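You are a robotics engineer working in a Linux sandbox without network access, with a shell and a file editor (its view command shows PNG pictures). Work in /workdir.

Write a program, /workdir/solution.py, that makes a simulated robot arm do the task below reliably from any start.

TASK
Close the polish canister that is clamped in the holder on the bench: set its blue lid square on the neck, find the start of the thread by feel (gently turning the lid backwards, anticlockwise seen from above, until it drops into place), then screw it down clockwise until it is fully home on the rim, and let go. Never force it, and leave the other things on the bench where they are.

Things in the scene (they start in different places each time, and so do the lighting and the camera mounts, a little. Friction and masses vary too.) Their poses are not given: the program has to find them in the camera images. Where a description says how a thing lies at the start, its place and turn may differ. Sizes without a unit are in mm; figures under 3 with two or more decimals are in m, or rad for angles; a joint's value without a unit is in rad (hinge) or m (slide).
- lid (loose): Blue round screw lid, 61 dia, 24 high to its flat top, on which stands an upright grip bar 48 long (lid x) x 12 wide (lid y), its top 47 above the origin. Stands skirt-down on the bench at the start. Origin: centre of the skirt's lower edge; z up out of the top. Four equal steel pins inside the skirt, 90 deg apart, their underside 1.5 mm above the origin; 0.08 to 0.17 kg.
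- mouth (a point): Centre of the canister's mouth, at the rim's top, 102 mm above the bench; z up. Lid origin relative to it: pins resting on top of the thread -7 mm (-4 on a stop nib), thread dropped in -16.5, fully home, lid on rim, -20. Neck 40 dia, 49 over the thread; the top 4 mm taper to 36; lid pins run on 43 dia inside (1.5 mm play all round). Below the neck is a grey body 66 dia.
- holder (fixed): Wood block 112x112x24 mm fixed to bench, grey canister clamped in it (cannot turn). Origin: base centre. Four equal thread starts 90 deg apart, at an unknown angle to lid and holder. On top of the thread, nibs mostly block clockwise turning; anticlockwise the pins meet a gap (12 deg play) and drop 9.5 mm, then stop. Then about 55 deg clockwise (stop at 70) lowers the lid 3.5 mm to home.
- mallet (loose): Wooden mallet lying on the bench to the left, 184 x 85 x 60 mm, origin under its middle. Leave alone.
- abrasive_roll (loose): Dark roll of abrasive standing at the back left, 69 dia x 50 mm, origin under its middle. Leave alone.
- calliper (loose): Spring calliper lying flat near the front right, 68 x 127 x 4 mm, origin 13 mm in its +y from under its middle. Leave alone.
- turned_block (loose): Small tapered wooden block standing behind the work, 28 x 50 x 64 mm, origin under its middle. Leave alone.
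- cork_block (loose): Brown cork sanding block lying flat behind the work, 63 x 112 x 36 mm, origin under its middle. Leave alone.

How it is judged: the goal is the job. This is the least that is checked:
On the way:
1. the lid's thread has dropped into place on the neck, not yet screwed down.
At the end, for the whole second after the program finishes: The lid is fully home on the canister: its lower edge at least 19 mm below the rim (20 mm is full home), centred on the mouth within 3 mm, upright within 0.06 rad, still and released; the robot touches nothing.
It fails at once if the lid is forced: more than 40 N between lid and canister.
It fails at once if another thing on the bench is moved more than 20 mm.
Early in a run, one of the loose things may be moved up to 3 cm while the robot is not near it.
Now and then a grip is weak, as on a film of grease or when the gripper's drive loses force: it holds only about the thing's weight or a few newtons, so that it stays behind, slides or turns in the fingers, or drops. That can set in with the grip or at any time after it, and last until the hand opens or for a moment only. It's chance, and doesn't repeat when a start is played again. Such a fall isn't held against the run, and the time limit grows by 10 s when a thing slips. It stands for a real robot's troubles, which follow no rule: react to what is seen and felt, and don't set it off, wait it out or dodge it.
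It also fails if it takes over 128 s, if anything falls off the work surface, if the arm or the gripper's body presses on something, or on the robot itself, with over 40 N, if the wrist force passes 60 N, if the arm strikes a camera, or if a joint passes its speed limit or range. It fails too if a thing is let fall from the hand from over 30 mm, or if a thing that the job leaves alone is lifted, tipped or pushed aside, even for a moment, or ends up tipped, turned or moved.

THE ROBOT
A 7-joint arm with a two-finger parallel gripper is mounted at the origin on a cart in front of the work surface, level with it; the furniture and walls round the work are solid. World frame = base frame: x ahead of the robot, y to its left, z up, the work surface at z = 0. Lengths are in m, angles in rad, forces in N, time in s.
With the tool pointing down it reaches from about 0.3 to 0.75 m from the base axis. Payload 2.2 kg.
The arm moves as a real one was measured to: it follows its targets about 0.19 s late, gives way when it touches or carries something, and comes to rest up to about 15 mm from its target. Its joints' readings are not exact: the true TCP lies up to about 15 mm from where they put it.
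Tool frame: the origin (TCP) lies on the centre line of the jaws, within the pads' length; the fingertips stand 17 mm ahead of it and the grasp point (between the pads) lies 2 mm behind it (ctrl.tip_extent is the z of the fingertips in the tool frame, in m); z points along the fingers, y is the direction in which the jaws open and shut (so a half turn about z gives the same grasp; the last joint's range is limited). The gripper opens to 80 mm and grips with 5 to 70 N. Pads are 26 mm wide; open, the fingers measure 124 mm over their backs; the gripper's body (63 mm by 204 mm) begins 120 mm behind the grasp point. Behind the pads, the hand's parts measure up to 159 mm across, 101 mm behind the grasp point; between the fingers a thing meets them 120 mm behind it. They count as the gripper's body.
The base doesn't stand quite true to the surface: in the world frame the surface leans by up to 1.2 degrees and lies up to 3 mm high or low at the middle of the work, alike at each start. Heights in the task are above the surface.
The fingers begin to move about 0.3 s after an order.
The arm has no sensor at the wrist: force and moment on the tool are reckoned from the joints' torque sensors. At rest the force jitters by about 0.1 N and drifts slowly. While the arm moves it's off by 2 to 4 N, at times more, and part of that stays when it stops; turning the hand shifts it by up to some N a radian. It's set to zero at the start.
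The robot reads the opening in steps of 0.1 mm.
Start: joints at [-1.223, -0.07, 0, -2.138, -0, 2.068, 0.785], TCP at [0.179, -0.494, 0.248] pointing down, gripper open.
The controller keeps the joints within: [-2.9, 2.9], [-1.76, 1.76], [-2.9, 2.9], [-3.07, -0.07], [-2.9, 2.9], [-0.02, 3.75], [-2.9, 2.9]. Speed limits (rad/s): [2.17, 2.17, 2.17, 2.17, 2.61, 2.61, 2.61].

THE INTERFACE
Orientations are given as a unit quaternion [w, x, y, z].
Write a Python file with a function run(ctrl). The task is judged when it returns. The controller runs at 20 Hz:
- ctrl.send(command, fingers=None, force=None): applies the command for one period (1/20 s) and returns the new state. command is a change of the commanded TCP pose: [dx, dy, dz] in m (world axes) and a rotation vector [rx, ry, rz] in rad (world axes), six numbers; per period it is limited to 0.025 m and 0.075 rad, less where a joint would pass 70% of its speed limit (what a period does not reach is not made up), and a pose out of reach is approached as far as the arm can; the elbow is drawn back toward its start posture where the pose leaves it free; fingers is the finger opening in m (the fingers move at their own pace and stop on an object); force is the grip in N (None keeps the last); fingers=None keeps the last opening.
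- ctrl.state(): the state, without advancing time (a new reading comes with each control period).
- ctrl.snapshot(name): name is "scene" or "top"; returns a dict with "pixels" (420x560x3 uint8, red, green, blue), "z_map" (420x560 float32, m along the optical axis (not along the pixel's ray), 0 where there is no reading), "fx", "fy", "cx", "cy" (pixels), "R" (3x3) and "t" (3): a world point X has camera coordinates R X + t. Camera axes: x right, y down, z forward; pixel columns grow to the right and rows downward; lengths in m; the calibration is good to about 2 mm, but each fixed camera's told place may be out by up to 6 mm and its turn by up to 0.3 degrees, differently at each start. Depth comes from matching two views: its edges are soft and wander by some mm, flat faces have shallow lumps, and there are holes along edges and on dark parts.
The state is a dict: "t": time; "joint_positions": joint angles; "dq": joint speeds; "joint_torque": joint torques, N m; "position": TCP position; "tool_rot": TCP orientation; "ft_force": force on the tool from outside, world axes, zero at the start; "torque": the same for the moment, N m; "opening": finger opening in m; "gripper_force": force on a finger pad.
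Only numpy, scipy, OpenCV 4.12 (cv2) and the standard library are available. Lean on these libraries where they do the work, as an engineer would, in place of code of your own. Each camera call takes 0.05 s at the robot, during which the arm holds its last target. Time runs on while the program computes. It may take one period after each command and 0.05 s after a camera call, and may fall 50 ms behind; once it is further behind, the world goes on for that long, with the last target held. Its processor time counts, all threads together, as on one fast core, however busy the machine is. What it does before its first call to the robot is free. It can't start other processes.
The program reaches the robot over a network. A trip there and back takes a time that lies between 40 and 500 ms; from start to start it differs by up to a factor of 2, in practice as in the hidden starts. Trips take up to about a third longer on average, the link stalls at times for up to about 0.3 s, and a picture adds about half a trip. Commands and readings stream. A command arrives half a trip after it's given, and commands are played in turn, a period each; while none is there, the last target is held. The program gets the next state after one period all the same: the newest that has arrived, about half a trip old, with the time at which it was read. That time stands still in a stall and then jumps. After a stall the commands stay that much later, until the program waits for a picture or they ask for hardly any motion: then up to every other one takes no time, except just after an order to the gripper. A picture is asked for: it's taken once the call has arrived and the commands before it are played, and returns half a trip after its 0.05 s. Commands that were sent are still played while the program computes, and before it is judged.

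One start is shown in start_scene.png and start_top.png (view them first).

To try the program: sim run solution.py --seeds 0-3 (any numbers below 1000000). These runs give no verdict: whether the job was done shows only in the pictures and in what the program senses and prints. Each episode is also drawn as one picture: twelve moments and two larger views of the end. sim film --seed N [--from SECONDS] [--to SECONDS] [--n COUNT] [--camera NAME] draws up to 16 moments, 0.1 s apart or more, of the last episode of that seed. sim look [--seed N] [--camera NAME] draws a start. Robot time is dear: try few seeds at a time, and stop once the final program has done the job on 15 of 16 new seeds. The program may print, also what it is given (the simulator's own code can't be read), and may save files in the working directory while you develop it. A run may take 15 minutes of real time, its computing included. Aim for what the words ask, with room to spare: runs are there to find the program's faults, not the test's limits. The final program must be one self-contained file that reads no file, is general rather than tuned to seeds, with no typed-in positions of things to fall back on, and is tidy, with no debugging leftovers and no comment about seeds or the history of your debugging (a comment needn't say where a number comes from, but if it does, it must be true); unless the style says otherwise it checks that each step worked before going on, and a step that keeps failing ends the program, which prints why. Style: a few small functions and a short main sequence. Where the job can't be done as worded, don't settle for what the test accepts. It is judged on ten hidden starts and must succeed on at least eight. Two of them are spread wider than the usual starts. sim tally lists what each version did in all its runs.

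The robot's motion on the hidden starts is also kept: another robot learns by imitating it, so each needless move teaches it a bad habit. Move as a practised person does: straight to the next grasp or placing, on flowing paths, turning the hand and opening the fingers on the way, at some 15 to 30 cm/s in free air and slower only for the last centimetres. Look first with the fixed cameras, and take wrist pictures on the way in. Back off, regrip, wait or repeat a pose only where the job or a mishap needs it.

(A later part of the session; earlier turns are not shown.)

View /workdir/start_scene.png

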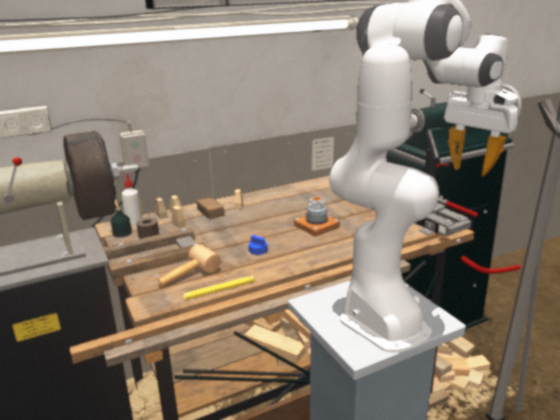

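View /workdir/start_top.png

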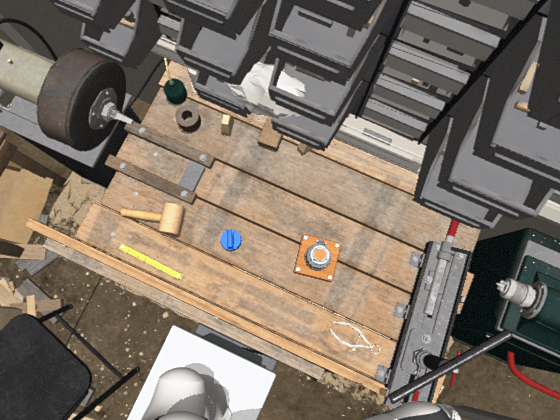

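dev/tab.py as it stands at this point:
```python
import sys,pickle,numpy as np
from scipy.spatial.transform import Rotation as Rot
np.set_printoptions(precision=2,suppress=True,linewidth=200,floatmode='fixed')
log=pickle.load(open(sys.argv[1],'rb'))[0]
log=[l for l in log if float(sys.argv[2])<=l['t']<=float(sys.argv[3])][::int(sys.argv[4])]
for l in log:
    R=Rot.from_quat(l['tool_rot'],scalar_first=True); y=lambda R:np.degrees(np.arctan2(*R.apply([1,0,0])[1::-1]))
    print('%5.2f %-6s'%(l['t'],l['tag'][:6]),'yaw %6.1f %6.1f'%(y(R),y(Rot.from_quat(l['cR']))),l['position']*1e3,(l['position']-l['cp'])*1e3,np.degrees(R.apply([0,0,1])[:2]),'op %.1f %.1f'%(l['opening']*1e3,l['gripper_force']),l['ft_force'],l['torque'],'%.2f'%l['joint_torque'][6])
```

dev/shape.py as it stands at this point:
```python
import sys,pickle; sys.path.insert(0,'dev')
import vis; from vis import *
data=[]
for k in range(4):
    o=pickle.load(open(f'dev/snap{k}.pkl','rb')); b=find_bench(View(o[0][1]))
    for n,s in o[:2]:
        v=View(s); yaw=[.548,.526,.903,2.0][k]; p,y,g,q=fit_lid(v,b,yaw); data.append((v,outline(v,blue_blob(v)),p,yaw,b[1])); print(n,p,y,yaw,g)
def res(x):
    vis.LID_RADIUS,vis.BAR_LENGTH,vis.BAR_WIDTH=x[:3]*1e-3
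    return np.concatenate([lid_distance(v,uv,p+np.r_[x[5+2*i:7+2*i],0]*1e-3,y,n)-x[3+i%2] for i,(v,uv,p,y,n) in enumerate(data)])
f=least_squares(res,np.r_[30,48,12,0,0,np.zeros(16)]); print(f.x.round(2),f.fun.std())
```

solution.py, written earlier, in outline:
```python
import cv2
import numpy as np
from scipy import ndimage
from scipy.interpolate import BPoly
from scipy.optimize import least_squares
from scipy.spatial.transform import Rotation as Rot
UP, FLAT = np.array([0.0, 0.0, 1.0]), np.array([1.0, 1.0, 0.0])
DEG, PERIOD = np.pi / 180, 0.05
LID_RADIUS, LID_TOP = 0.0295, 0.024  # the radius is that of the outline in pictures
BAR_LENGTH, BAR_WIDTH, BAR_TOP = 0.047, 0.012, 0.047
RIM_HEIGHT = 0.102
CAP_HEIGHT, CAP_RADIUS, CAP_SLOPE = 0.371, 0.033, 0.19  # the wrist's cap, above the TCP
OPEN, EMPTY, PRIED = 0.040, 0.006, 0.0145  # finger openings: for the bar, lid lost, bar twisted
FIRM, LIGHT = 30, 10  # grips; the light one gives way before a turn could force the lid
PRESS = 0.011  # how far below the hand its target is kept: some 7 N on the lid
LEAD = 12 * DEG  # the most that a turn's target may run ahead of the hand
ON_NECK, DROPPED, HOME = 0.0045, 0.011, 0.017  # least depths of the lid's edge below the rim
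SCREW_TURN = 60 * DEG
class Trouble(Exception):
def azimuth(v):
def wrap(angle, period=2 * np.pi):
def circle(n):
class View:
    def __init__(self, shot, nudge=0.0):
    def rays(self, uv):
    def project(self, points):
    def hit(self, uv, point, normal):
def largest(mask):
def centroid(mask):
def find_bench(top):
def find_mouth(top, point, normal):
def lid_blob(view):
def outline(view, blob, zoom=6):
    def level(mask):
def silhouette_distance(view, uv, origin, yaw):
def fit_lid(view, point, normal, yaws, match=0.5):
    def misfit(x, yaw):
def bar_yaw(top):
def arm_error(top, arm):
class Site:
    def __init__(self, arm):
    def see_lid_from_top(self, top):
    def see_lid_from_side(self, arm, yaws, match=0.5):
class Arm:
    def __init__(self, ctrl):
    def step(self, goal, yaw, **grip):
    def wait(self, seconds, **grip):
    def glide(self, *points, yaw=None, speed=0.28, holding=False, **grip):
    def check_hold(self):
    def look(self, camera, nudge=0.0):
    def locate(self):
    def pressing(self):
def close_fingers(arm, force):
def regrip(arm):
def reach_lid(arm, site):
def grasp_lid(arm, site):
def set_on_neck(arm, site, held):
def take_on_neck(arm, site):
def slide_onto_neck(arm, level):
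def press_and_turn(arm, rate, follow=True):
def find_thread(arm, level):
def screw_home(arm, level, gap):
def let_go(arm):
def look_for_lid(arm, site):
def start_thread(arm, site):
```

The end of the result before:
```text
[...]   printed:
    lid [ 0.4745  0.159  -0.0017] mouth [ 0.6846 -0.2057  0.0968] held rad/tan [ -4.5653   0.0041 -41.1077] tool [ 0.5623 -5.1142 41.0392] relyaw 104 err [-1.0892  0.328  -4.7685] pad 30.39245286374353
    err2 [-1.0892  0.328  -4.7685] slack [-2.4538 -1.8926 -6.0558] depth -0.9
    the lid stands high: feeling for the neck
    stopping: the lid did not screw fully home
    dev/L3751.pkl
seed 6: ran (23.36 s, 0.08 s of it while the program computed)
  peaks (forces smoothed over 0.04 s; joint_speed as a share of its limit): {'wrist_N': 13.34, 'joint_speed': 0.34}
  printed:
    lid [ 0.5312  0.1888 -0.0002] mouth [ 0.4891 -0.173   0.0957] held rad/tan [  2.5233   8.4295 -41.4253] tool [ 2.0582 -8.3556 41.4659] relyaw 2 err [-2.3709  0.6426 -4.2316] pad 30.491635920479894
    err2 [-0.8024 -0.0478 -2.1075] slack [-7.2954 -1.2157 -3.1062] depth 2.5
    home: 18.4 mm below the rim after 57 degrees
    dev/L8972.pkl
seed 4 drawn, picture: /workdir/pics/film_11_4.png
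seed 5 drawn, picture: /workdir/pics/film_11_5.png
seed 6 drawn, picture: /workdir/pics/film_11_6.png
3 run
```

```bash
cd /workdir; python3 dev/sum.py dev/L5291.pkl dev/L3751.pkl dev/L8972.pkl; cp dev/a.png dev/s.png; python3 dev/plot.py dev/L5291.pkl 10 99 dev/c0.png; python3 dev/plot.py dev/L3751.pkl 10 99 dev/c1.png
python3 - <<'E'
import pickle,cv2,numpy as np
r=[]
for f in('5291','3751','8972'):
    p=pickle.load(open(f'dev/L{f}.pkl','rb'))[1]; r.append(np.hstack([s['pixels'][...,::-1] for t,n,s,_ in p if n=='top'][:3]))
cv2.imwrite('dev/b.png',np.vstack(r))
E
```

View /workdir/dev/s.png

View /workdir/dev/c0.png

View /workdir/dev/c1.png

View /workdir/dev/b.png

```text
dev/L5291.pkl ecc [ 1.1 -0.6] first off [-3.2 -1.2] q7 -1.05..0.50
dev/L3751.pkl ecc [-6.2 -0.1] first off [0.2 4. ] q7 -2.04..-0.68
dev/L8972.pkl ecc [6.  1.6] first off [ 1.3 -0.7] q7 -0.19..1.00
```

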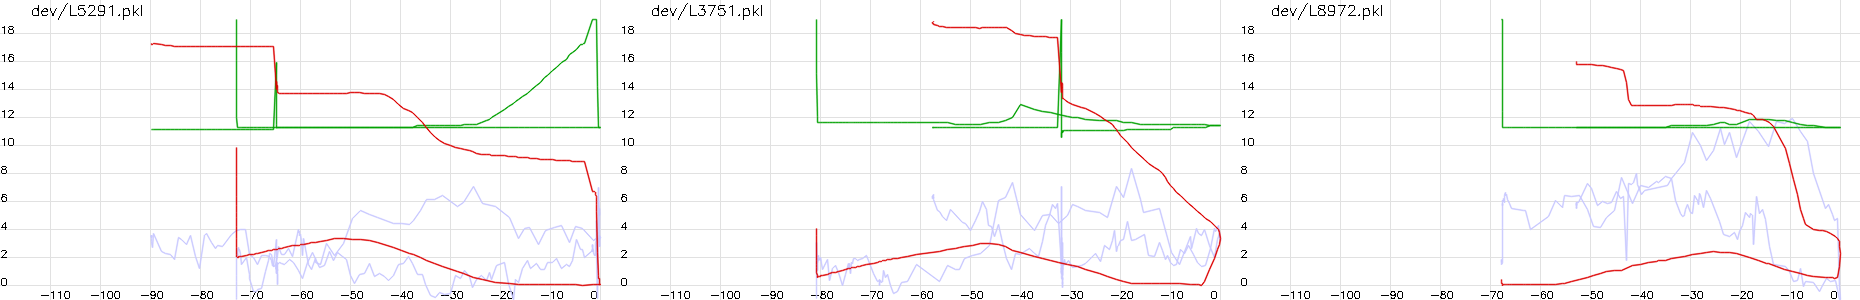

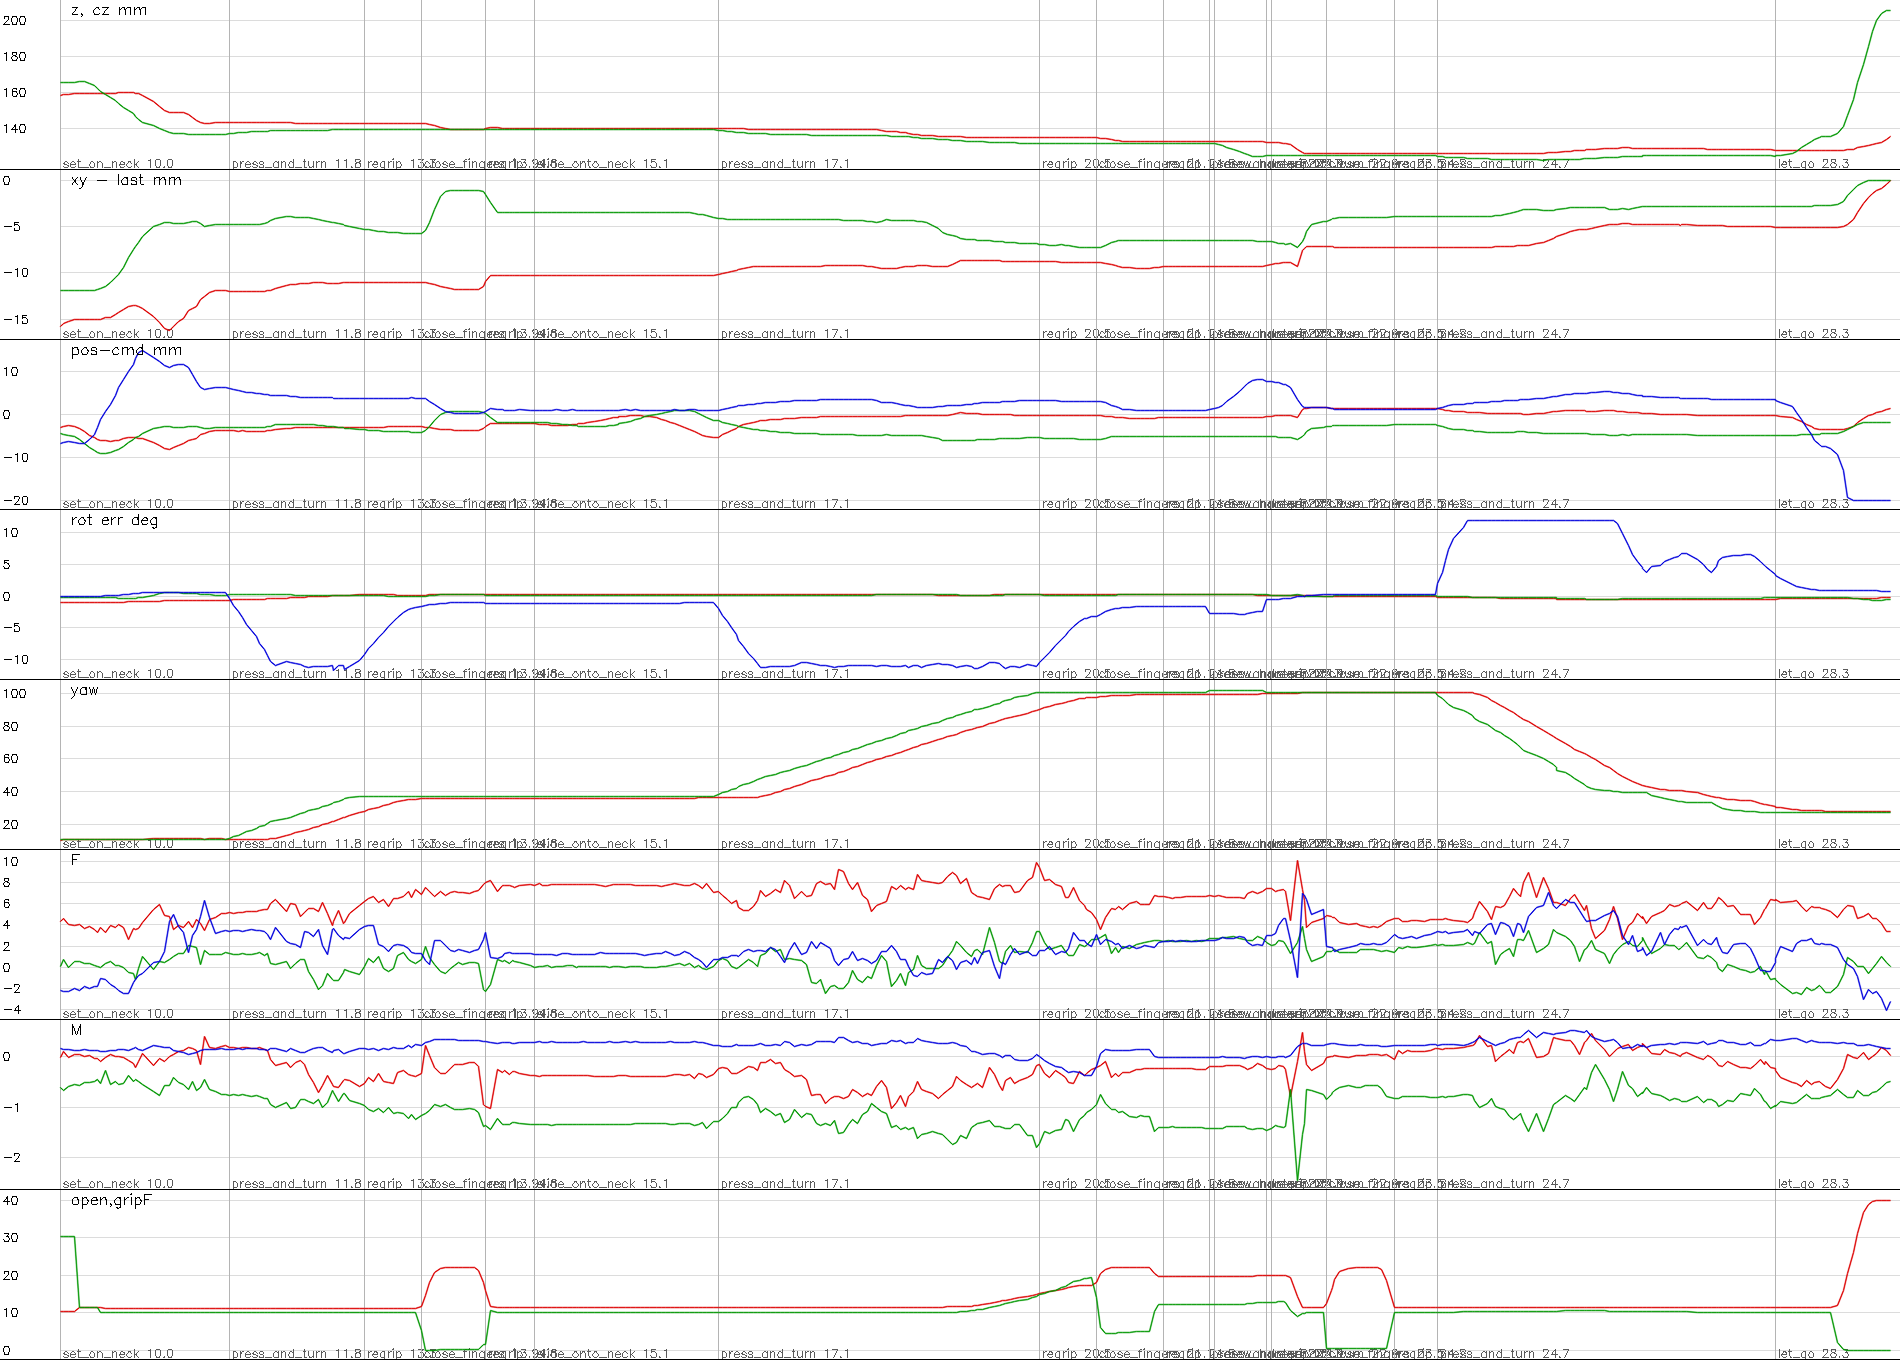

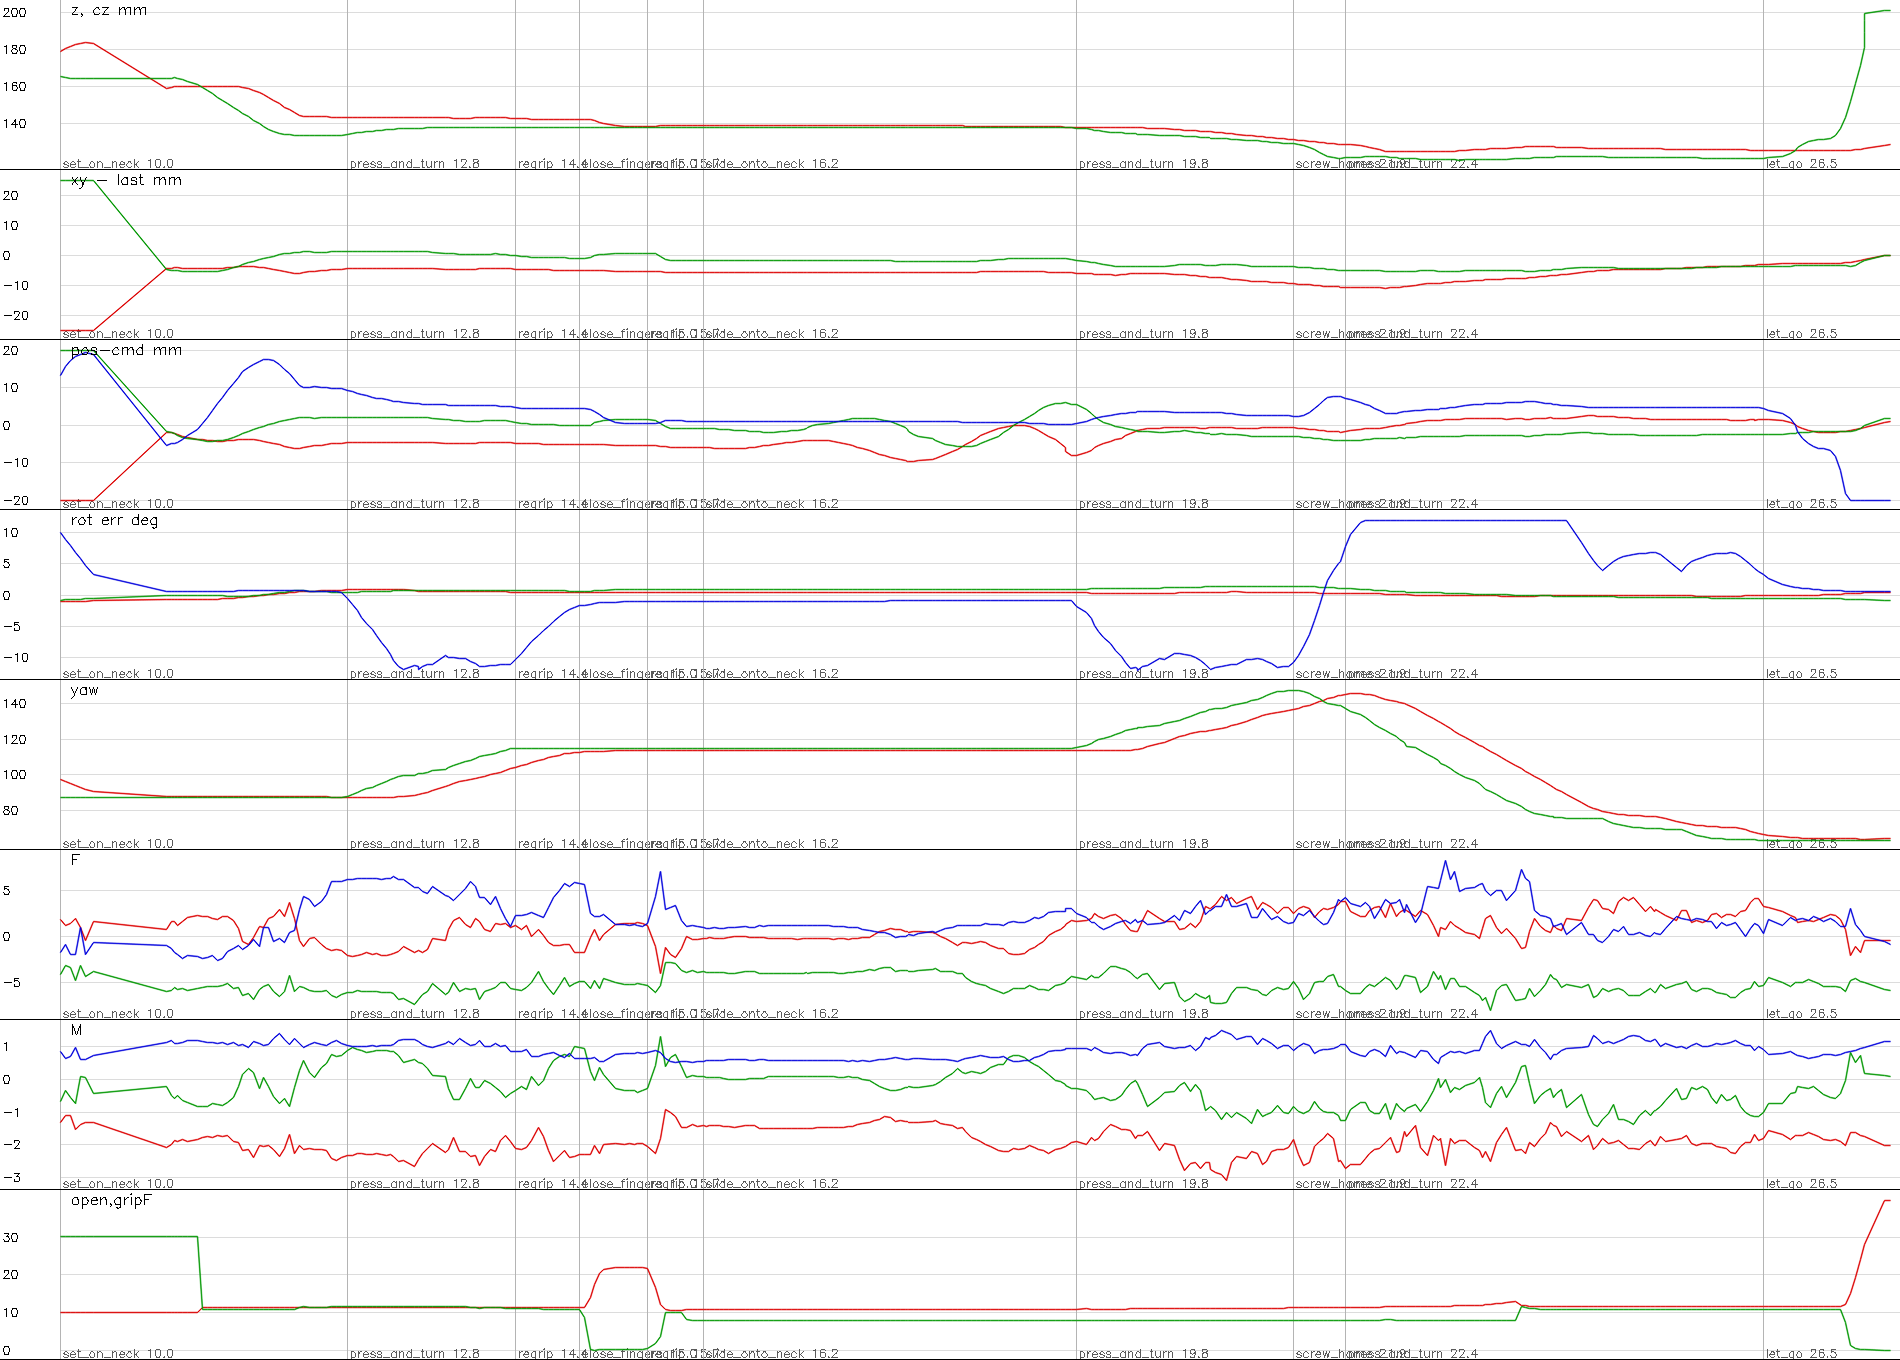

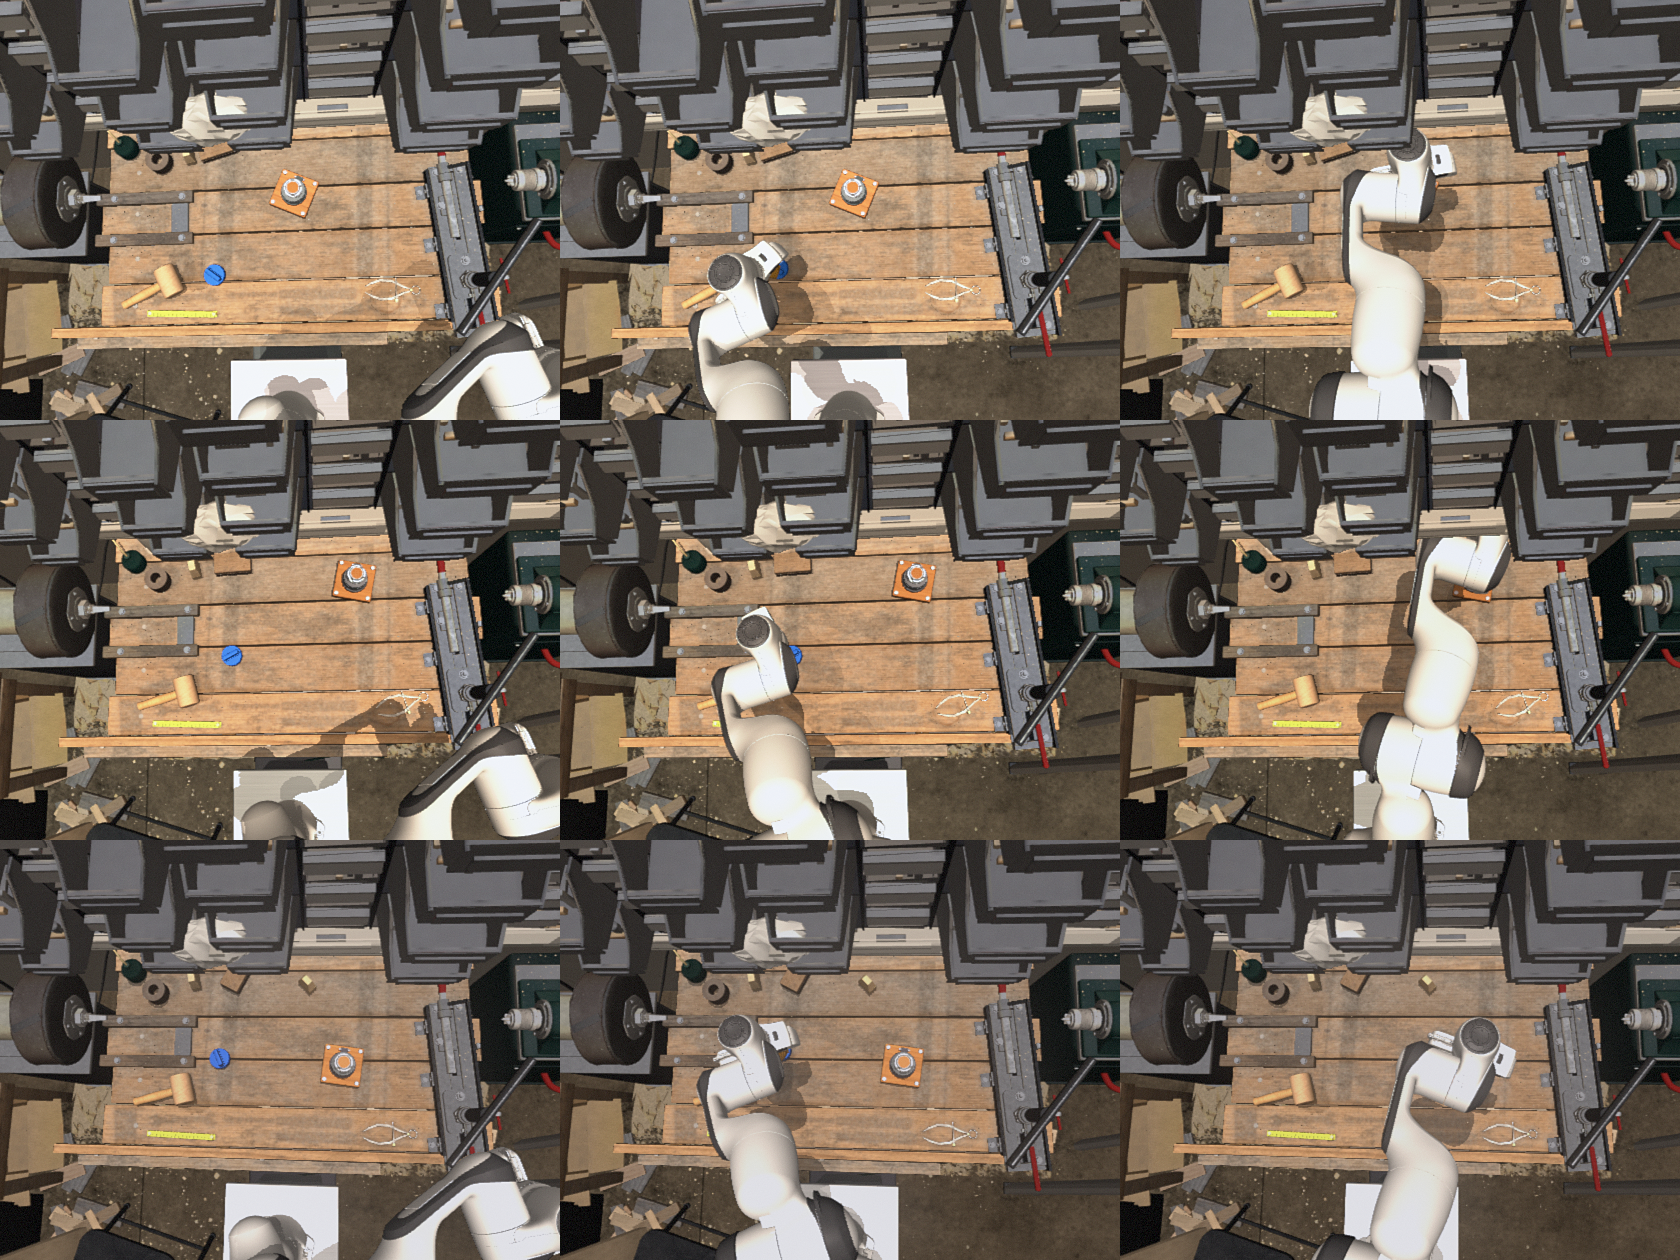

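```bash
cd /workdir; cat > dev/ana.py <<'E'
import sys,pickle; sys.path.insert(0,'.'); sys.path.insert(0,'dev')
from solution import *; import solution as S
np.set_printoptions(precision=1,suppress=True,linewidth=220,floatmode='fixed')
class C:
    tip_extent=.017
    def __init__(s,pics): s.pics=list(pics); s.st=pics[0][3]
    def state(s): return s.st
    def snapshot(s,n):
        while True:
            t,m,x,st=s.pics.pop(0)
            if m==n: s.st=st; return x
for f in sys.argv[1:]:
    log,pics=pickle.load(open(f,'rb'))[:2]
    arm=Arm(C(pics)); site=Site(arm)
    site.see_lid_from_side(arm,[site.lid_yaw]); arm.locate(); e1=arm.error
    site.see_lid_from_side(arm,[site.lid_yaw],.3); held=arm.tool.inv().apply(site.lid-arm.error-arm.position); raw=site.lid-arm.position; az0=azimuth(site.lid)
    seen=arm.locate(); level=site.mouth-arm.tool.apply(held)-arm.error
    L=[l for l in log if l['tag'] in('press_and_turn','screw')]; zmin=min(l['position'][2] for l in L); L=[l for l in L if l['position'][2]<zmin+.0045]
    R=Rot.from_quat([l['tool_rot'] for l in L],scalar_first=True); P=np.array([l['position'] for l in L])+R.apply([0,0,.041])
    A=np.concatenate([np.c_[np.eye(2),-r[:2,:1]] for r in R.as_matrix()]); x=np.linalg.lstsq(A,P[:,:2].ravel(),rcond=None)[0]
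    true=np.r_[x[:2],0]-arm.tool.apply([x[2],0,.041])
    T=[l for l in log if l['t']>arm.state['t']]; c=next(l for l in T if l['position'][2]<zmin+.0215)
    rt=lambda v,a=azimuth(site.mouth):(Rot.from_rotvec(-a*UP).apply(v*FLAT)*1e3)[:2]
    tilt=rt(arm.tool.apply(held-[x[2],0,.041]))
    noc=site.mouth-arm.tool.apply(held)-e1; cyl=site.mouth-arm.tool.apply(held)-Rot.from_rotvec((azimuth(site.mouth)-az0)*UP).apply(e1)
    print(f,'r %.2f>%.2f'%(np.hypot(*site.lid[:2]),np.hypot(*site.mouth[:2])),seen,'perc',rt(level-true),'nocap',rt(noc-true),'cyl',rt(cyl-true),'ctrl',rt(c['position']-level),'slack',rt(arm.slack*0+c['position']-c['cp']),'ecc %.1f'%(x[2]*1e3),'tilt',tilt,'home %.1f'%((level[2]-zmin)*1e3),'%.1f'%((noc[2]-zmin)*1e3),'heldz %.1f'%(held[2]*1e3))
E
python3 dev/ana.py dev/L*.pkl; python3 dev/tab.py dev/L5291.pkl 4 12 2; sim look --camera x
```

```text
dev/L1200.pkl r 0.53>0.52 True perc [ 0.5 -1.0] nocap [0.9 0.4] cyl [ 3.2 -0.3] ctrl [-0.5  0.3] slack [-7.2 -2.7] ecc 7.8 tilt [-7.2  7.1] home 19.7 20.7 heldz 40.0
dev/L2677.pkl r 0.61>0.54 True perc [-3.1 -1.9] nocap [-1.8 -1.3] cyl [-2.4 -0.4] ctrl [-1.0  1.4] slack [-2.1 -3.0] ecc -7.3 tilt [-3.4  8.5] home 20.5 18.9 heldz 42.6
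dev/L3751.pkl r 0.50>0.71 False perc [3.2 1.7] nocap [3.2 1.7] cyl [3.0 1.1] ctrl [-4.7  2.5] slack [-6.5 -0.1] ecc -6.3 tilt [-6.7  5.4] home 18.0 18.0 heldz 41.0
dev/L5291.pkl r 0.45>0.61 True perc [-7.0 -2.7] nocap [-8.0 -3.3] cyl [-10.0  -4.8] ctrl [-2.4  1.7] slack [-5.7 -3.2] ecc -2.1 tilt [ 2.7 11.2] home 19.9 17.4 heldz 42.5
dev/L8972.pkl r 0.56>0.52 True perc [ 1.0 -0.5] nocap [ 2.7 -0.6] cyl [ 2.3 -2.2] ctrl [-0.1  0.7] slack [-6.6 -2.9] ecc 6.6 tilt [-4.7  8.3] home 17.3 19.5 heldz 41.5
 4.20 reach_ yaw   37.3   46.8 [368.99 174.21 152.39] [-14.41 -29.23  53.83] [1.70 0.35] op 40.0 0.0 [ 8.39 -0.16  1.30] [-0.15 -1.19  0.46] 0.06
 5.37 reach_ yaw   45.5   46.8 [377.93 201.54  98.00] [-5.94 -1.73 -0.43] [-0.10  1.01] op 40.0 0.0 [6.60 1.34 0.63] [ 0.07 -0.97  0.33] -0.03
 5.46 reach_ yaw   45.5   46.5 [377.93 201.54  98.01] [-8.71 -0.72  0.41] [-0.10  1.01] op 40.0 0.0 [6.61 1.39 0.76] [ 0.07 -0.98  0.33] -0.03
 5.54 reach_ yaw   45.5   45.9 [377.93 201.54  98.00] [-15.07   1.60   3.26] [-0.10  1.01] op 40.0 0.0 [6.58 1.36 0.73] [ 0.07 -0.97  0.33] -0.07
 5.67 reach_ yaw   45.6   45.0 [377.95 201.51  98.02] [-22.82   4.43  10.36] [-0.10  1.01] op 40.0 0.0 [6.48 1.44 0.69] [ 0.09 -0.96  0.32] -0.03
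 5.75 reach_ yaw   45.6   44.0 [378.14 201.27  98.13] [-27.51   5.97  21.64] [-0.08  1.00] op 40.0 0.0 [6.06 2.01 0.56] [ 0.18 -0.89  0.30] 0.03
 5.85 reach_ yaw   45.6   43.0 [379.01 200.44  98.41] [-28.53   5.83  34.21] [-0.02  0.97] op 40.0 0.0 [5.96 1.94 0.35] [ 0.18 -0.89  0.31] 0.17
 5.96 reach_ yaw   45.7   42.0 [382.42 198.51  98.34] [-25.68   4.11  46.09] [0.15 0.95] op 40.0 0.0 [3.77 1.78 0.49] [ 0.15 -0.56  0.21] 0.38
 6.03 reach_ yaw   45.6   41.2 [386.47 196.39  97.26] [-21.73   2.03  54.40] [0.29 0.97] op 40.0 0.0 [ 5.55  3.94 -1.19] [ 0.60 -0.83  0.26] 0.71
 6.15 reach_ yaw   45.1   40.8 [393.96 192.39  92.00] [-14.25  -1.97  54.26] [0.50 1.00] op 40.0 0.0 [5.70 0.41 0.09] [-0.02 -0.83  0.29] 0.70
 6.22 reach_ yaw   44.5   40.7 [397.62 190.31  86.36] [-10.58  -4.05  50.12] [0.56 1.01] op 40.0 0.0 [6.59 1.12 3.86] [-0.10 -0.90  0.31] 0.79
 6.28 close_ yaw   43.9   40.7 [400.13 188.81  79.04] [-8.08 -5.55 42.88] [0.54 1.00] op 40.0 0.0 [5.44 0.66 2.65] [-0.09 -0.78  0.26] 0.70
 6.46 close_ yaw   42.3   40.7 [401.80 187.90  56.72] [-6.41 -6.46 20.56] [0.23 1.02] op 40.0 0.0 [6.89 2.59 0.76] [ 0.25 -1.01  0.32] 0.69
 6.53 close_ yaw   41.9   40.7 [401.45 188.30  49.17] [-6.76 -6.06 13.02] [0.06 1.05] op 40.0 0.0 [6.39 1.84 3.22] [-0.01 -0.87  0.30] 0.65
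 6.65 close_ yaw   41.2   40.7 [402.57 189.17  42.02] [-5.64 -5.19  5.86] [-0.01  1.07] op 40.0 8.2 [ 1.78 -3.06 16.46] [-1.01  0.28  0.30] 0.63
 6.76 close_ yaw   41.0   40.7 [405.22 190.51  43.40] [-2.98 -3.85  7.24] [0.25 1.12] op 40.0 1.6 [ 7.63 -1.18  3.05] [-0.46 -1.12  0.42] 0.78
 6.83 close_ yaw   41.0   40.7 [405.34 190.47  43.07] [-2.87 -3.89  6.91] [0.26 1.11] op 40.0 2.9 [ 6.53 -0.61  6.39] [-0.34 -0.81  0.39] 0.73
 6.92 close_ yaw   41.0   40.7 [405.35 190.58  43.04] [-2.86 -3.79  6.88] [0.27 1.07] op 40.0 3.1 [ 6.64 -1.59  6.64] [-0.60 -0.84  0.42] 0.81
 7.58 set_on yaw   41.0   40.7 [407.28 190.22  43.09] [-0.93 -4.14  6.73] [0.57 0.96] op 10.3 30.5 [ 6.52 -0.67  7.26] [-0.45 -0.80  0.41] 0.79
 7.68 set_on yaw   41.0   40.4 [407.29 190.22  43.09] [-0.97 -4.07  3.34] [0.57 0.96] op 10.3 30.5 [ 6.40 -0.83  7.40] [-0.46 -0.75  0.41] 0.77
 7.78 set_on yaw   41.0   39.5 [407.29 190.22  43.09] [-2.01 -2.82 -8.19] [0.57 0.96] op 10.3 30.5 [ 6.30 -0.78  7.45] [-0.45 -0.75  0.41] 0.71
 7.87 set_on yaw   41.0   37.8 [407.29 190.22  43.09] [ -6.89   3.04 -28.09] [0.57 0.96] op 10.3 30.5 [ 6.48 -0.76  7.48] [-0.44 -0.75  0.42] 0.74
 7.97 set_on yaw   41.0   35.7 [407.35 190.25  43.12] [-17.10  15.42 -49.94] [0.58 0.95] op 10.3 30.5 [ 6.80 -0.09  5.71] [-0.27 -0.88  0.40] 0.79
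 8.08 set_on yaw   41.0   33.4 [407.67 190.37  43.28] [-30.31  31.79 -68.65] [0.62 0.94] op 10.3 30.3 [7.18 0.83 1.34] [-0.03 -1.02  0.40] 0.85
 8.18 set_on yaw   40.5   31.2 [408.82 189.99  44.44] [-44.27  49.59 -83.17] [0.63 0.92] op 10.3 30.3 [ 7.04  2.31 -3.41] [ 0.30 -1.05  0.37] 0.73
 8.27 set_on yaw   39.5   28.9 [411.04 187.32  49.41] [-58.11  66.22 -91.40] [0.35 0.81] op 10.3 30.3 [ 5.63  3.44 -3.92] [ 0.43 -0.81  0.30] 0.67
 8.38 set_on yaw   37.9   26.7 [419.24 179.83  64.26] [-66.58  78.78 -87.75] [0.26 0.67] op 10.3 30.3 [ 6.29  2.47 -4.51] [ 0.36 -0.97  0.34] 0.73
 8.46 set_on yaw   36.2   24.5 [428.97 170.61  80.41] [-73.96  90.12 -81.07] [0.41 0.58] op 10.3 30.3 [ 3.33  2.75 -4.02] [ 0.42 -0.52  0.17] 0.43
 8.58 set_on yaw   33.2   22.2 [446.87 150.82 106.56] [-73.48  91.29 -62.82] [0.85 0.46] op 10.3 30.3 [ 4.69 -0.04 -2.71] [ 0.00 -0.71  0.27] 0.17
 8.68 set_on yaw   30.7   20.0 [460.66 133.18 123.54] [-77.38  94.91 -52.18] [1.12 0.45] op 10.3 30.3 [ 6.38  2.63 -2.06] [ 0.39 -0.93  0.25] -0.05
 8.78 set_on yaw   28.0   17.7 [475.67 112.81 138.49] [-80.27  96.06 -41.87] [1.29 0.49] op 10.3 30.3 [ 4.92  1.95 -1.55] [ 0.22 -0.64  0.16] -0.19
 8.88 set_on yaw   25.3   15.5 [491.22  90.06 152.24] [-82.78  95.03 -30.66] [1.44 0.54] op 10.3 30.3 [ 6.84  2.72 -0.21] [ 0.27 -0.92  0.24] -0.13
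 8.98 set_on yaw   22.9   13.4 [505.86  68.99 163.27] [-85.52  94.86 -18.98] [1.59 0.56] op 10.3 30.3 [ 5.93  2.17 -2.60] [ 0.30 -0.84  0.20] -0.18
 9.08 set_on yaw   20.6   11.7 [521.38  47.90 172.01] [-83.17  89.60  -4.94] [1.70 0.53] op 10.3 30.3 [ 4.11  1.13 -0.51] [ 0.07 -0.51  0.15] -0.21
 9.17 set_on yaw   18.8   10.7 [534.94  30.11 177.45] [-74.72  77.95   8.60] [1.75 0.45] op 10.3 30.3 [ 2.50  1.28 -0.07] [ 0.10 -0.25  0.07] -0.30
 9.23 set_on yaw   17.3   10.5 [546.08  15.64 180.62] [-63.96  63.93  15.09] [1.76 0.34] op 10.3 30.3 [ 5.17  1.48 -0.32] [ 0.14 -0.63  0.17] -0.25
 9.31 set_on yaw   15.7   10.5 [558.80  -0.89 182.91] [-51.25  47.41  17.59] [1.75 0.16] op 10.3 30.3 [3.98 0.97 0.17] [ 0.02 -0.45  0.12] -0.26
 9.43 set_on yaw   13.1   10.5 [579.44 -27.17 182.83] [-30.60  21.13  17.50] [ 1.71 -0.04] op 10.3 30.3 [4.12 0.89 0.44] [ 0.02 -0.48  0.08] -0.29
10.03 set_on yaw   10.4   10.5 [607.00 -52.90 158.49] [-3.06 -4.62 -6.84] [ 0.68 -0.11] op 10.3 30.3 [ 4.30  0.05 -2.22] [-0.02 -0.61  0.15] 0.04
10.12 set_on yaw   10.4   10.5 [607.61 -52.91 159.08] [-2.68 -4.90 -6.46] [ 0.75 -0.11] op 10.3 30.3 [ 4.08 -0.04 -2.34] [-0.02 -0.59  0.15] 0.10
10.24 set_on yaw   10.4   10.5 [607.78 -52.91 159.25] [-3.37 -5.94 -6.79] [ 0.77 -0.11] op 11.3 11.4 [ 4.05  0.55 -2.20] [ 0.05 -0.57  0.12] 0.11
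10.35 set_on yaw   10.4   10.5 [607.78 -52.91 159.25] [-4.89 -7.77 -5.98] [ 0.78 -0.11] op 11.3 11.4 [ 3.82  0.36 -2.00] [ 0.02 -0.51  0.12] 0.10
10.43 set_on yaw   10.5   10.5 [607.79 -52.82 159.25] [-5.88 -8.89 -3.04] [ 0.78 -0.11] op 11.3 11.4 [ 3.30  0.03 -1.79] [-0.04 -0.45  0.12] 0.11
10.52 set_on yaw   10.5   10.5 [607.97 -52.48 159.39] [-6.22 -9.16  0.51] [ 0.79 -0.10] op 11.1 10.0 [ 3.29  0.34 -1.20] [-0.01 -0.28  0.11] 0.12
10.62 set_on yaw   10.6   10.5 [608.31 -51.52 159.69] [-6.17 -8.55  4.27] [ 0.82 -0.08] op 11.1 10.0 [ 3.73  0.17 -1.89] [-0.01 -0.50  0.13] 0.21
10.71 set_on yaw   10.7   10.5 [608.86 -50.34 160.10] [-5.79 -7.58  8.18] [ 0.88 -0.06] op 11.1 10.0 [ 3.73  0.00 -2.53] [-0.01 -0.54  0.13] 0.25
10.82 set_on yaw   10.8   10.5 [609.29 -48.49 159.93] [-5.45 -5.84 11.51] [ 0.88 -0.01] op 11.1 10.0 [ 3.70 -0.64 -1.49] [-0.14 -0.50  0.16] 0.38
10.87 set_on yaw   10.9   10.5 [609.23 -47.69 159.23] [-5.56 -5.10 14.31] [0.82 0.01] op 11.1 10.0 [ 3.66 -0.16 -0.83] [-0.10 -0.49  0.14] 0.34
11.03 set_on yaw   11.1   10.5 [608.13 -45.98 154.81] [-6.68 -3.41 13.24] [0.41 0.07] op 11.1 10.0 [ 5.42 -0.23  0.48] [-0.17 -0.70  0.22] 0.47
11.15 set_on yaw   11.1   10.5 [606.83 -45.53 150.32] [-7.98 -2.97 11.39] [-0.01  0.12] op 11.1 10.0 [4.90 0.44 1.50] [-0.09 -0.57  0.18] 0.42
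11.24 set_on yaw   11.1   10.5 [607.02 -45.57 148.71] [-7.80 -3.01 11.22] [-0.07  0.14] op 11.1 10.0 [3.60 1.03 5.01] [ 0.05 -0.41  0.12] 0.28
11.35 set_on yaw   11.1   10.5 [607.95 -45.59 148.72] [-6.86 -3.03 11.65] [0.07 0.16] op 11.1 10.0 [3.78 1.25 3.29] [ 0.11 -0.55  0.08] 0.31
11.44 set_on yaw   11.1   10.5 [608.95 -45.44 146.32] [-5.86 -2.88  9.27] [0.16 0.17] op 11.1 10.0 [3.79 1.96 3.01] [ 0.15 -0.49  0.06] 0.34
11.53 set_on yaw   11.1   10.5 [609.98 -45.65 143.35] [-4.84 -3.09  6.31] [0.23 0.17] op 11.1 10.0 [4.12 0.22 4.80] [-0.15 -0.60  0.13] 0.30
11.62 set_on yaw   11.1   10.5 [610.70 -45.83 143.12] [-4.11 -3.27  6.08] [0.33 0.18] op 11.1 10.0 [4.49 1.20 4.70] [ 0.18 -0.64  0.13] 0.35
11.75 set_on yaw   11.1   10.5 [610.90 -45.75 143.29] [-3.92 -3.19  6.24] [0.36 0.22] op 11.1 10.0 [5.04 1.20 3.37] [ 0.19 -0.76  0.15] 0.36
11.84 press_ yaw   11.0   11.5 [610.90 -45.76 143.28] [-3.92 -3.20  5.97] [0.36 0.24] op 11.1 10.0 [5.14 1.25 3.41] [ 0.18 -0.76  0.14] 0.37
11.93 press_ yaw   11.0   13.5 [610.89 -45.77 143.27] [-3.93 -3.21  5.52] [0.36 0.27] op 11.1 10.0 [5.14 1.19 3.51] [ 0.16 -0.77  0.16] 0.37
refused: cameras: scene, top
```

```bash
cd /workdir; cat > dev/t3.py <<'E'
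import sys,pickle; sys.path.insert(0,'.')
from solution import *
np.set_printoptions(precision=1,suppress=True,linewidth=220,floatmode='fixed')
exec(open('dev/ana.py').read().split('for f in')[0])
rows=[]
for f in sys.argv[1:]:
    log,pics=pickle.load(open(f,'rb'))[:2]; arm=Arm(C(pics)); site=Site(arm); row=[]; out=[]
    for t,n,s,st in [p for p in pics if p[1]=='scene'][:3]:
        v=View(s,site.nudge); hy=azimuth(Rot.from_quat(st['tool_rot'],scalar_first=True).apply([1,0,0])) if len(row)==2 else site.lid_yaw
        o,y=fit_lid(v,*site.bench,[hy],0); uv=outline(v,lid_blob(v)); r=silhouette_distance(v,uv,o,y)+.4; out.append(o)
        u0,v0=(uv.mean(0)-16).astype(int); im=cv2.resize(s['pixels'][v0:v0+32,u0:u0+32,::-1],None,fx=8,fy=8,interpolation=cv2.INTER_CUBIC)
        for p,e in zip(uv,r): cv2.circle(im,tuple(((p-[u0,v0]+.5)*8).astype(int).tolist()),1,(0,255,0) if abs(e)<.25 else (0,0,255) if e>0 else (255,255,255),-1)
        cv2.putText(im,'%s %.0f'%(f[4:9],np.degrees(wrap(y-hy,np.pi))),(2,14),0,.5,(0,0,0)); row.append(im)
    print(f,'moved',(out[1]-out[0])*1e3,'grasp shift along/across bar',Rot.from_rotvec(-hy*UP).apply(out[2]-out[1])*1e3,'yaw %.0f'%np.degrees(hy))
    rows.append(np.vstack(row))
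cv2.imwrite('dev/a.png',np.hstack(rows))
E
python3 dev/t3.py dev/L*.pkl
```

View /workdir/dev/a.png

```text
dev/L1200.pkl moved [17.7 -6.5  0.1] grasp shift along/across bar [2.2 0.7 0.0] yaw 27
dev/L2677.pkl moved [14.9 10.2  0.5] grasp shift along/across bar [-2.3  2.0 -0.1] yaw 118
dev/L3751.pkl moved [-1.6  0.3 -0.0] grasp shift along/across bar [-1.4  1.3 -0.0] yaw 122
dev/L5291.pkl moved [16.2 -8.0  0.0] grasp shift along/across bar [5.9 5.8 0.1] yaw 41
dev/L8972.pkl moved [23.0 -2.0  0.4] grasp shift along/across bar [3.9 3.3 0.1] yaw 21
```

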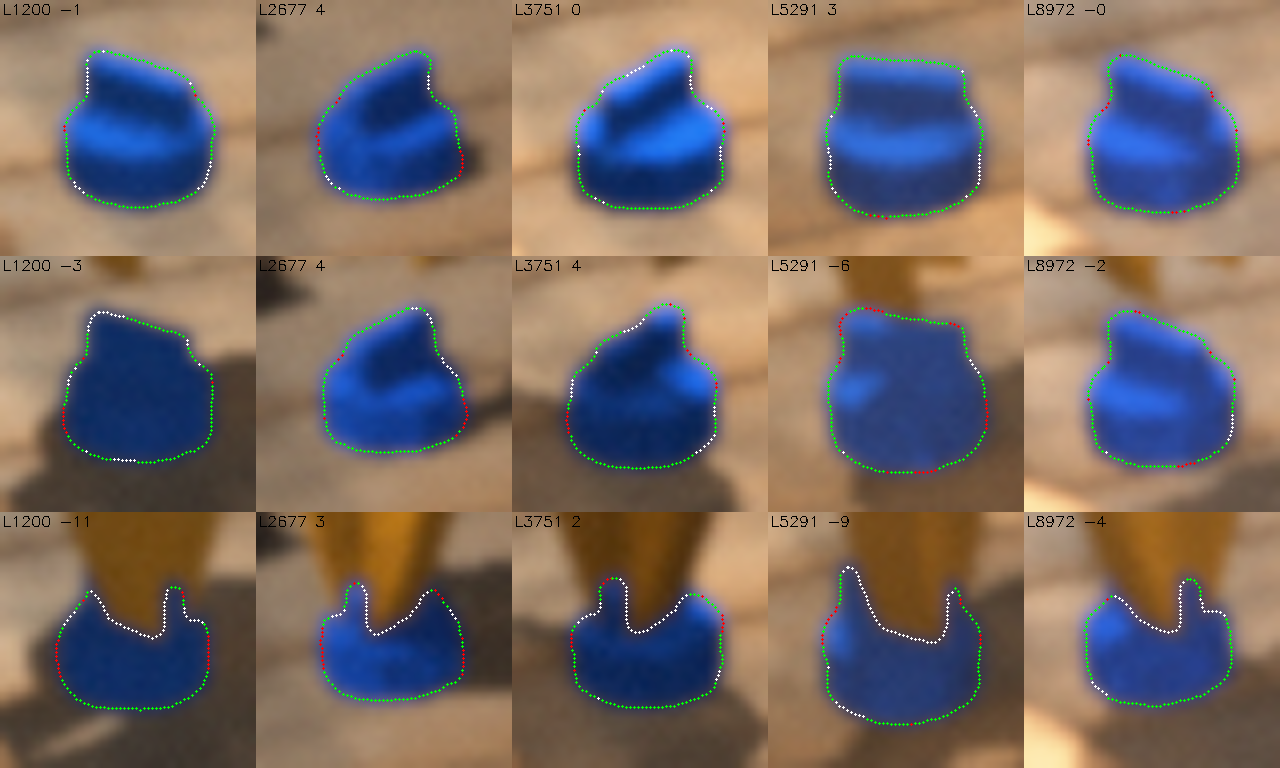

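```bash
cd /workdir; cat > dev/shape.py <<'E'
import sys,pickle,glob; sys.path.insert(0,'.')
import solution as S; from solution import *
np.set_printoptions(precision=2,suppress=True,linewidth=220)
exec(open('dev/ana.py').read().split('for f in')[0])
raw=[]
for f in sorted(glob.glob('dev/L*.pkl')):
    log,pics=pickle.load(open(f,'rb'))[:2]; arm=Arm(C(pics)); site=Site(arm)
    for t,n,s,st in [p for p in pics if p[1]=='scene'][:2]+[pics[0]]:
        v=View(s); o,y=fit_lid(v,*site.bench,[site.lid_yaw],0); raw.append((v,o,site.lid_yaw,n,lid_blob(v)))
for gamma in (1,1.5,2.2,2.8):
  for cam in('scene','top'):
    data=[]
    for v,o,y,n,b in raw:
        if n!=cam: continue
        keep=v.rgb; v.rgb=255*(keep/255)**gamma; data.append((v,outline(v,b),o,y)); v.rgb=keep
    def res(x):
        S.LID_RADIUS,S.BAR_LENGTH,S.BAR_WIDTH=x[:3]*1e-3
        return np.concatenate([silhouette_distance(v,uv,p+np.r_[x[4+2*i:6+2*i],0]*1e-3,y)+x[3]*(cam=='scene') for i,(v,uv,p,y) in enumerate(data)])
    f=least_squares(res,np.r_[30,48,12,0,np.zeros(2*len(data))],loss='soft_l1',f_scale=.3,ftol=1e-4); print(gamma,cam,f.x[:4],np.abs(f.fun).mean(),f.x[4:])
E
python3 dev/shape.py
```

```text
1 scene [29.2 46.2 10.1  0.3] 0.18582963304804076 [ 0.3 -0.1 -0.0 -0.1  0.3  0.0  0.7 -0.1  0.4 -0.2  0.1 -0.0  0.2 -0.0  0.0  0.1  0.4 -0.1  0.5 -0.1]
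1 top [28.3 43.0 12.8  6.1] 0.19005581460944004 [-0.1  0.1 -0.0  0.1  0.0 -0.0 -0.0  0.0  0.0  0.1]
1.5 scene [29.2 46.2 10.5  0.2] 0.16241043809449587 [-0.4  0.1  1.0 -0.2 -0.1  0.1  0.4 -0.3 -0.5  0.3  0.1  0.0 -0.2  0.1  0.2  0.1  0.0  0.0  0.4 -0.1]
1.5 top [28.2 43.8  3.8 -8.8] 0.229009471897881 [ 0.0  0.3  0.2  0.4  0.0  0.1 -0.1  0.3  0.1  0.2]
2.2 scene [29.3 46.4 10.7  0.0] 0.1675006482743849 [-1.1  0.4  2.4 -0.3 -0.6 -0.0 -0.1 -0.4 -1.4  0.9  0.1  0.1 -0.8  0.3  0.4  0.1 -0.5  0.1  0.1 -0.1]
2.2 top [27.9 38.6  6.4  4.7] 0.2766503471698972 [ 0.1  0.6  0.5  0.7  0.0  0.3 -0.2  0.7  0.2  0.5]
2.8 scene [29.4 46.4 11.0 -0.1] 0.19573507081487854 [-1.8  0.5  3.4 -0.3 -1.1 -0.1 -0.5 -0.6 -2.1  1.2 -0.5  0.5 -1.2  0.4  0.6  0.0 -1.2  0.2 -0.1 -0.0]
2.8 top [27.7 42.3 10.5 -3.9] 0.308045366488619 [ 0.2  0.9  0.6  1.1  0.1  0.5 -0.3  0.9  0.3  0.7]
```

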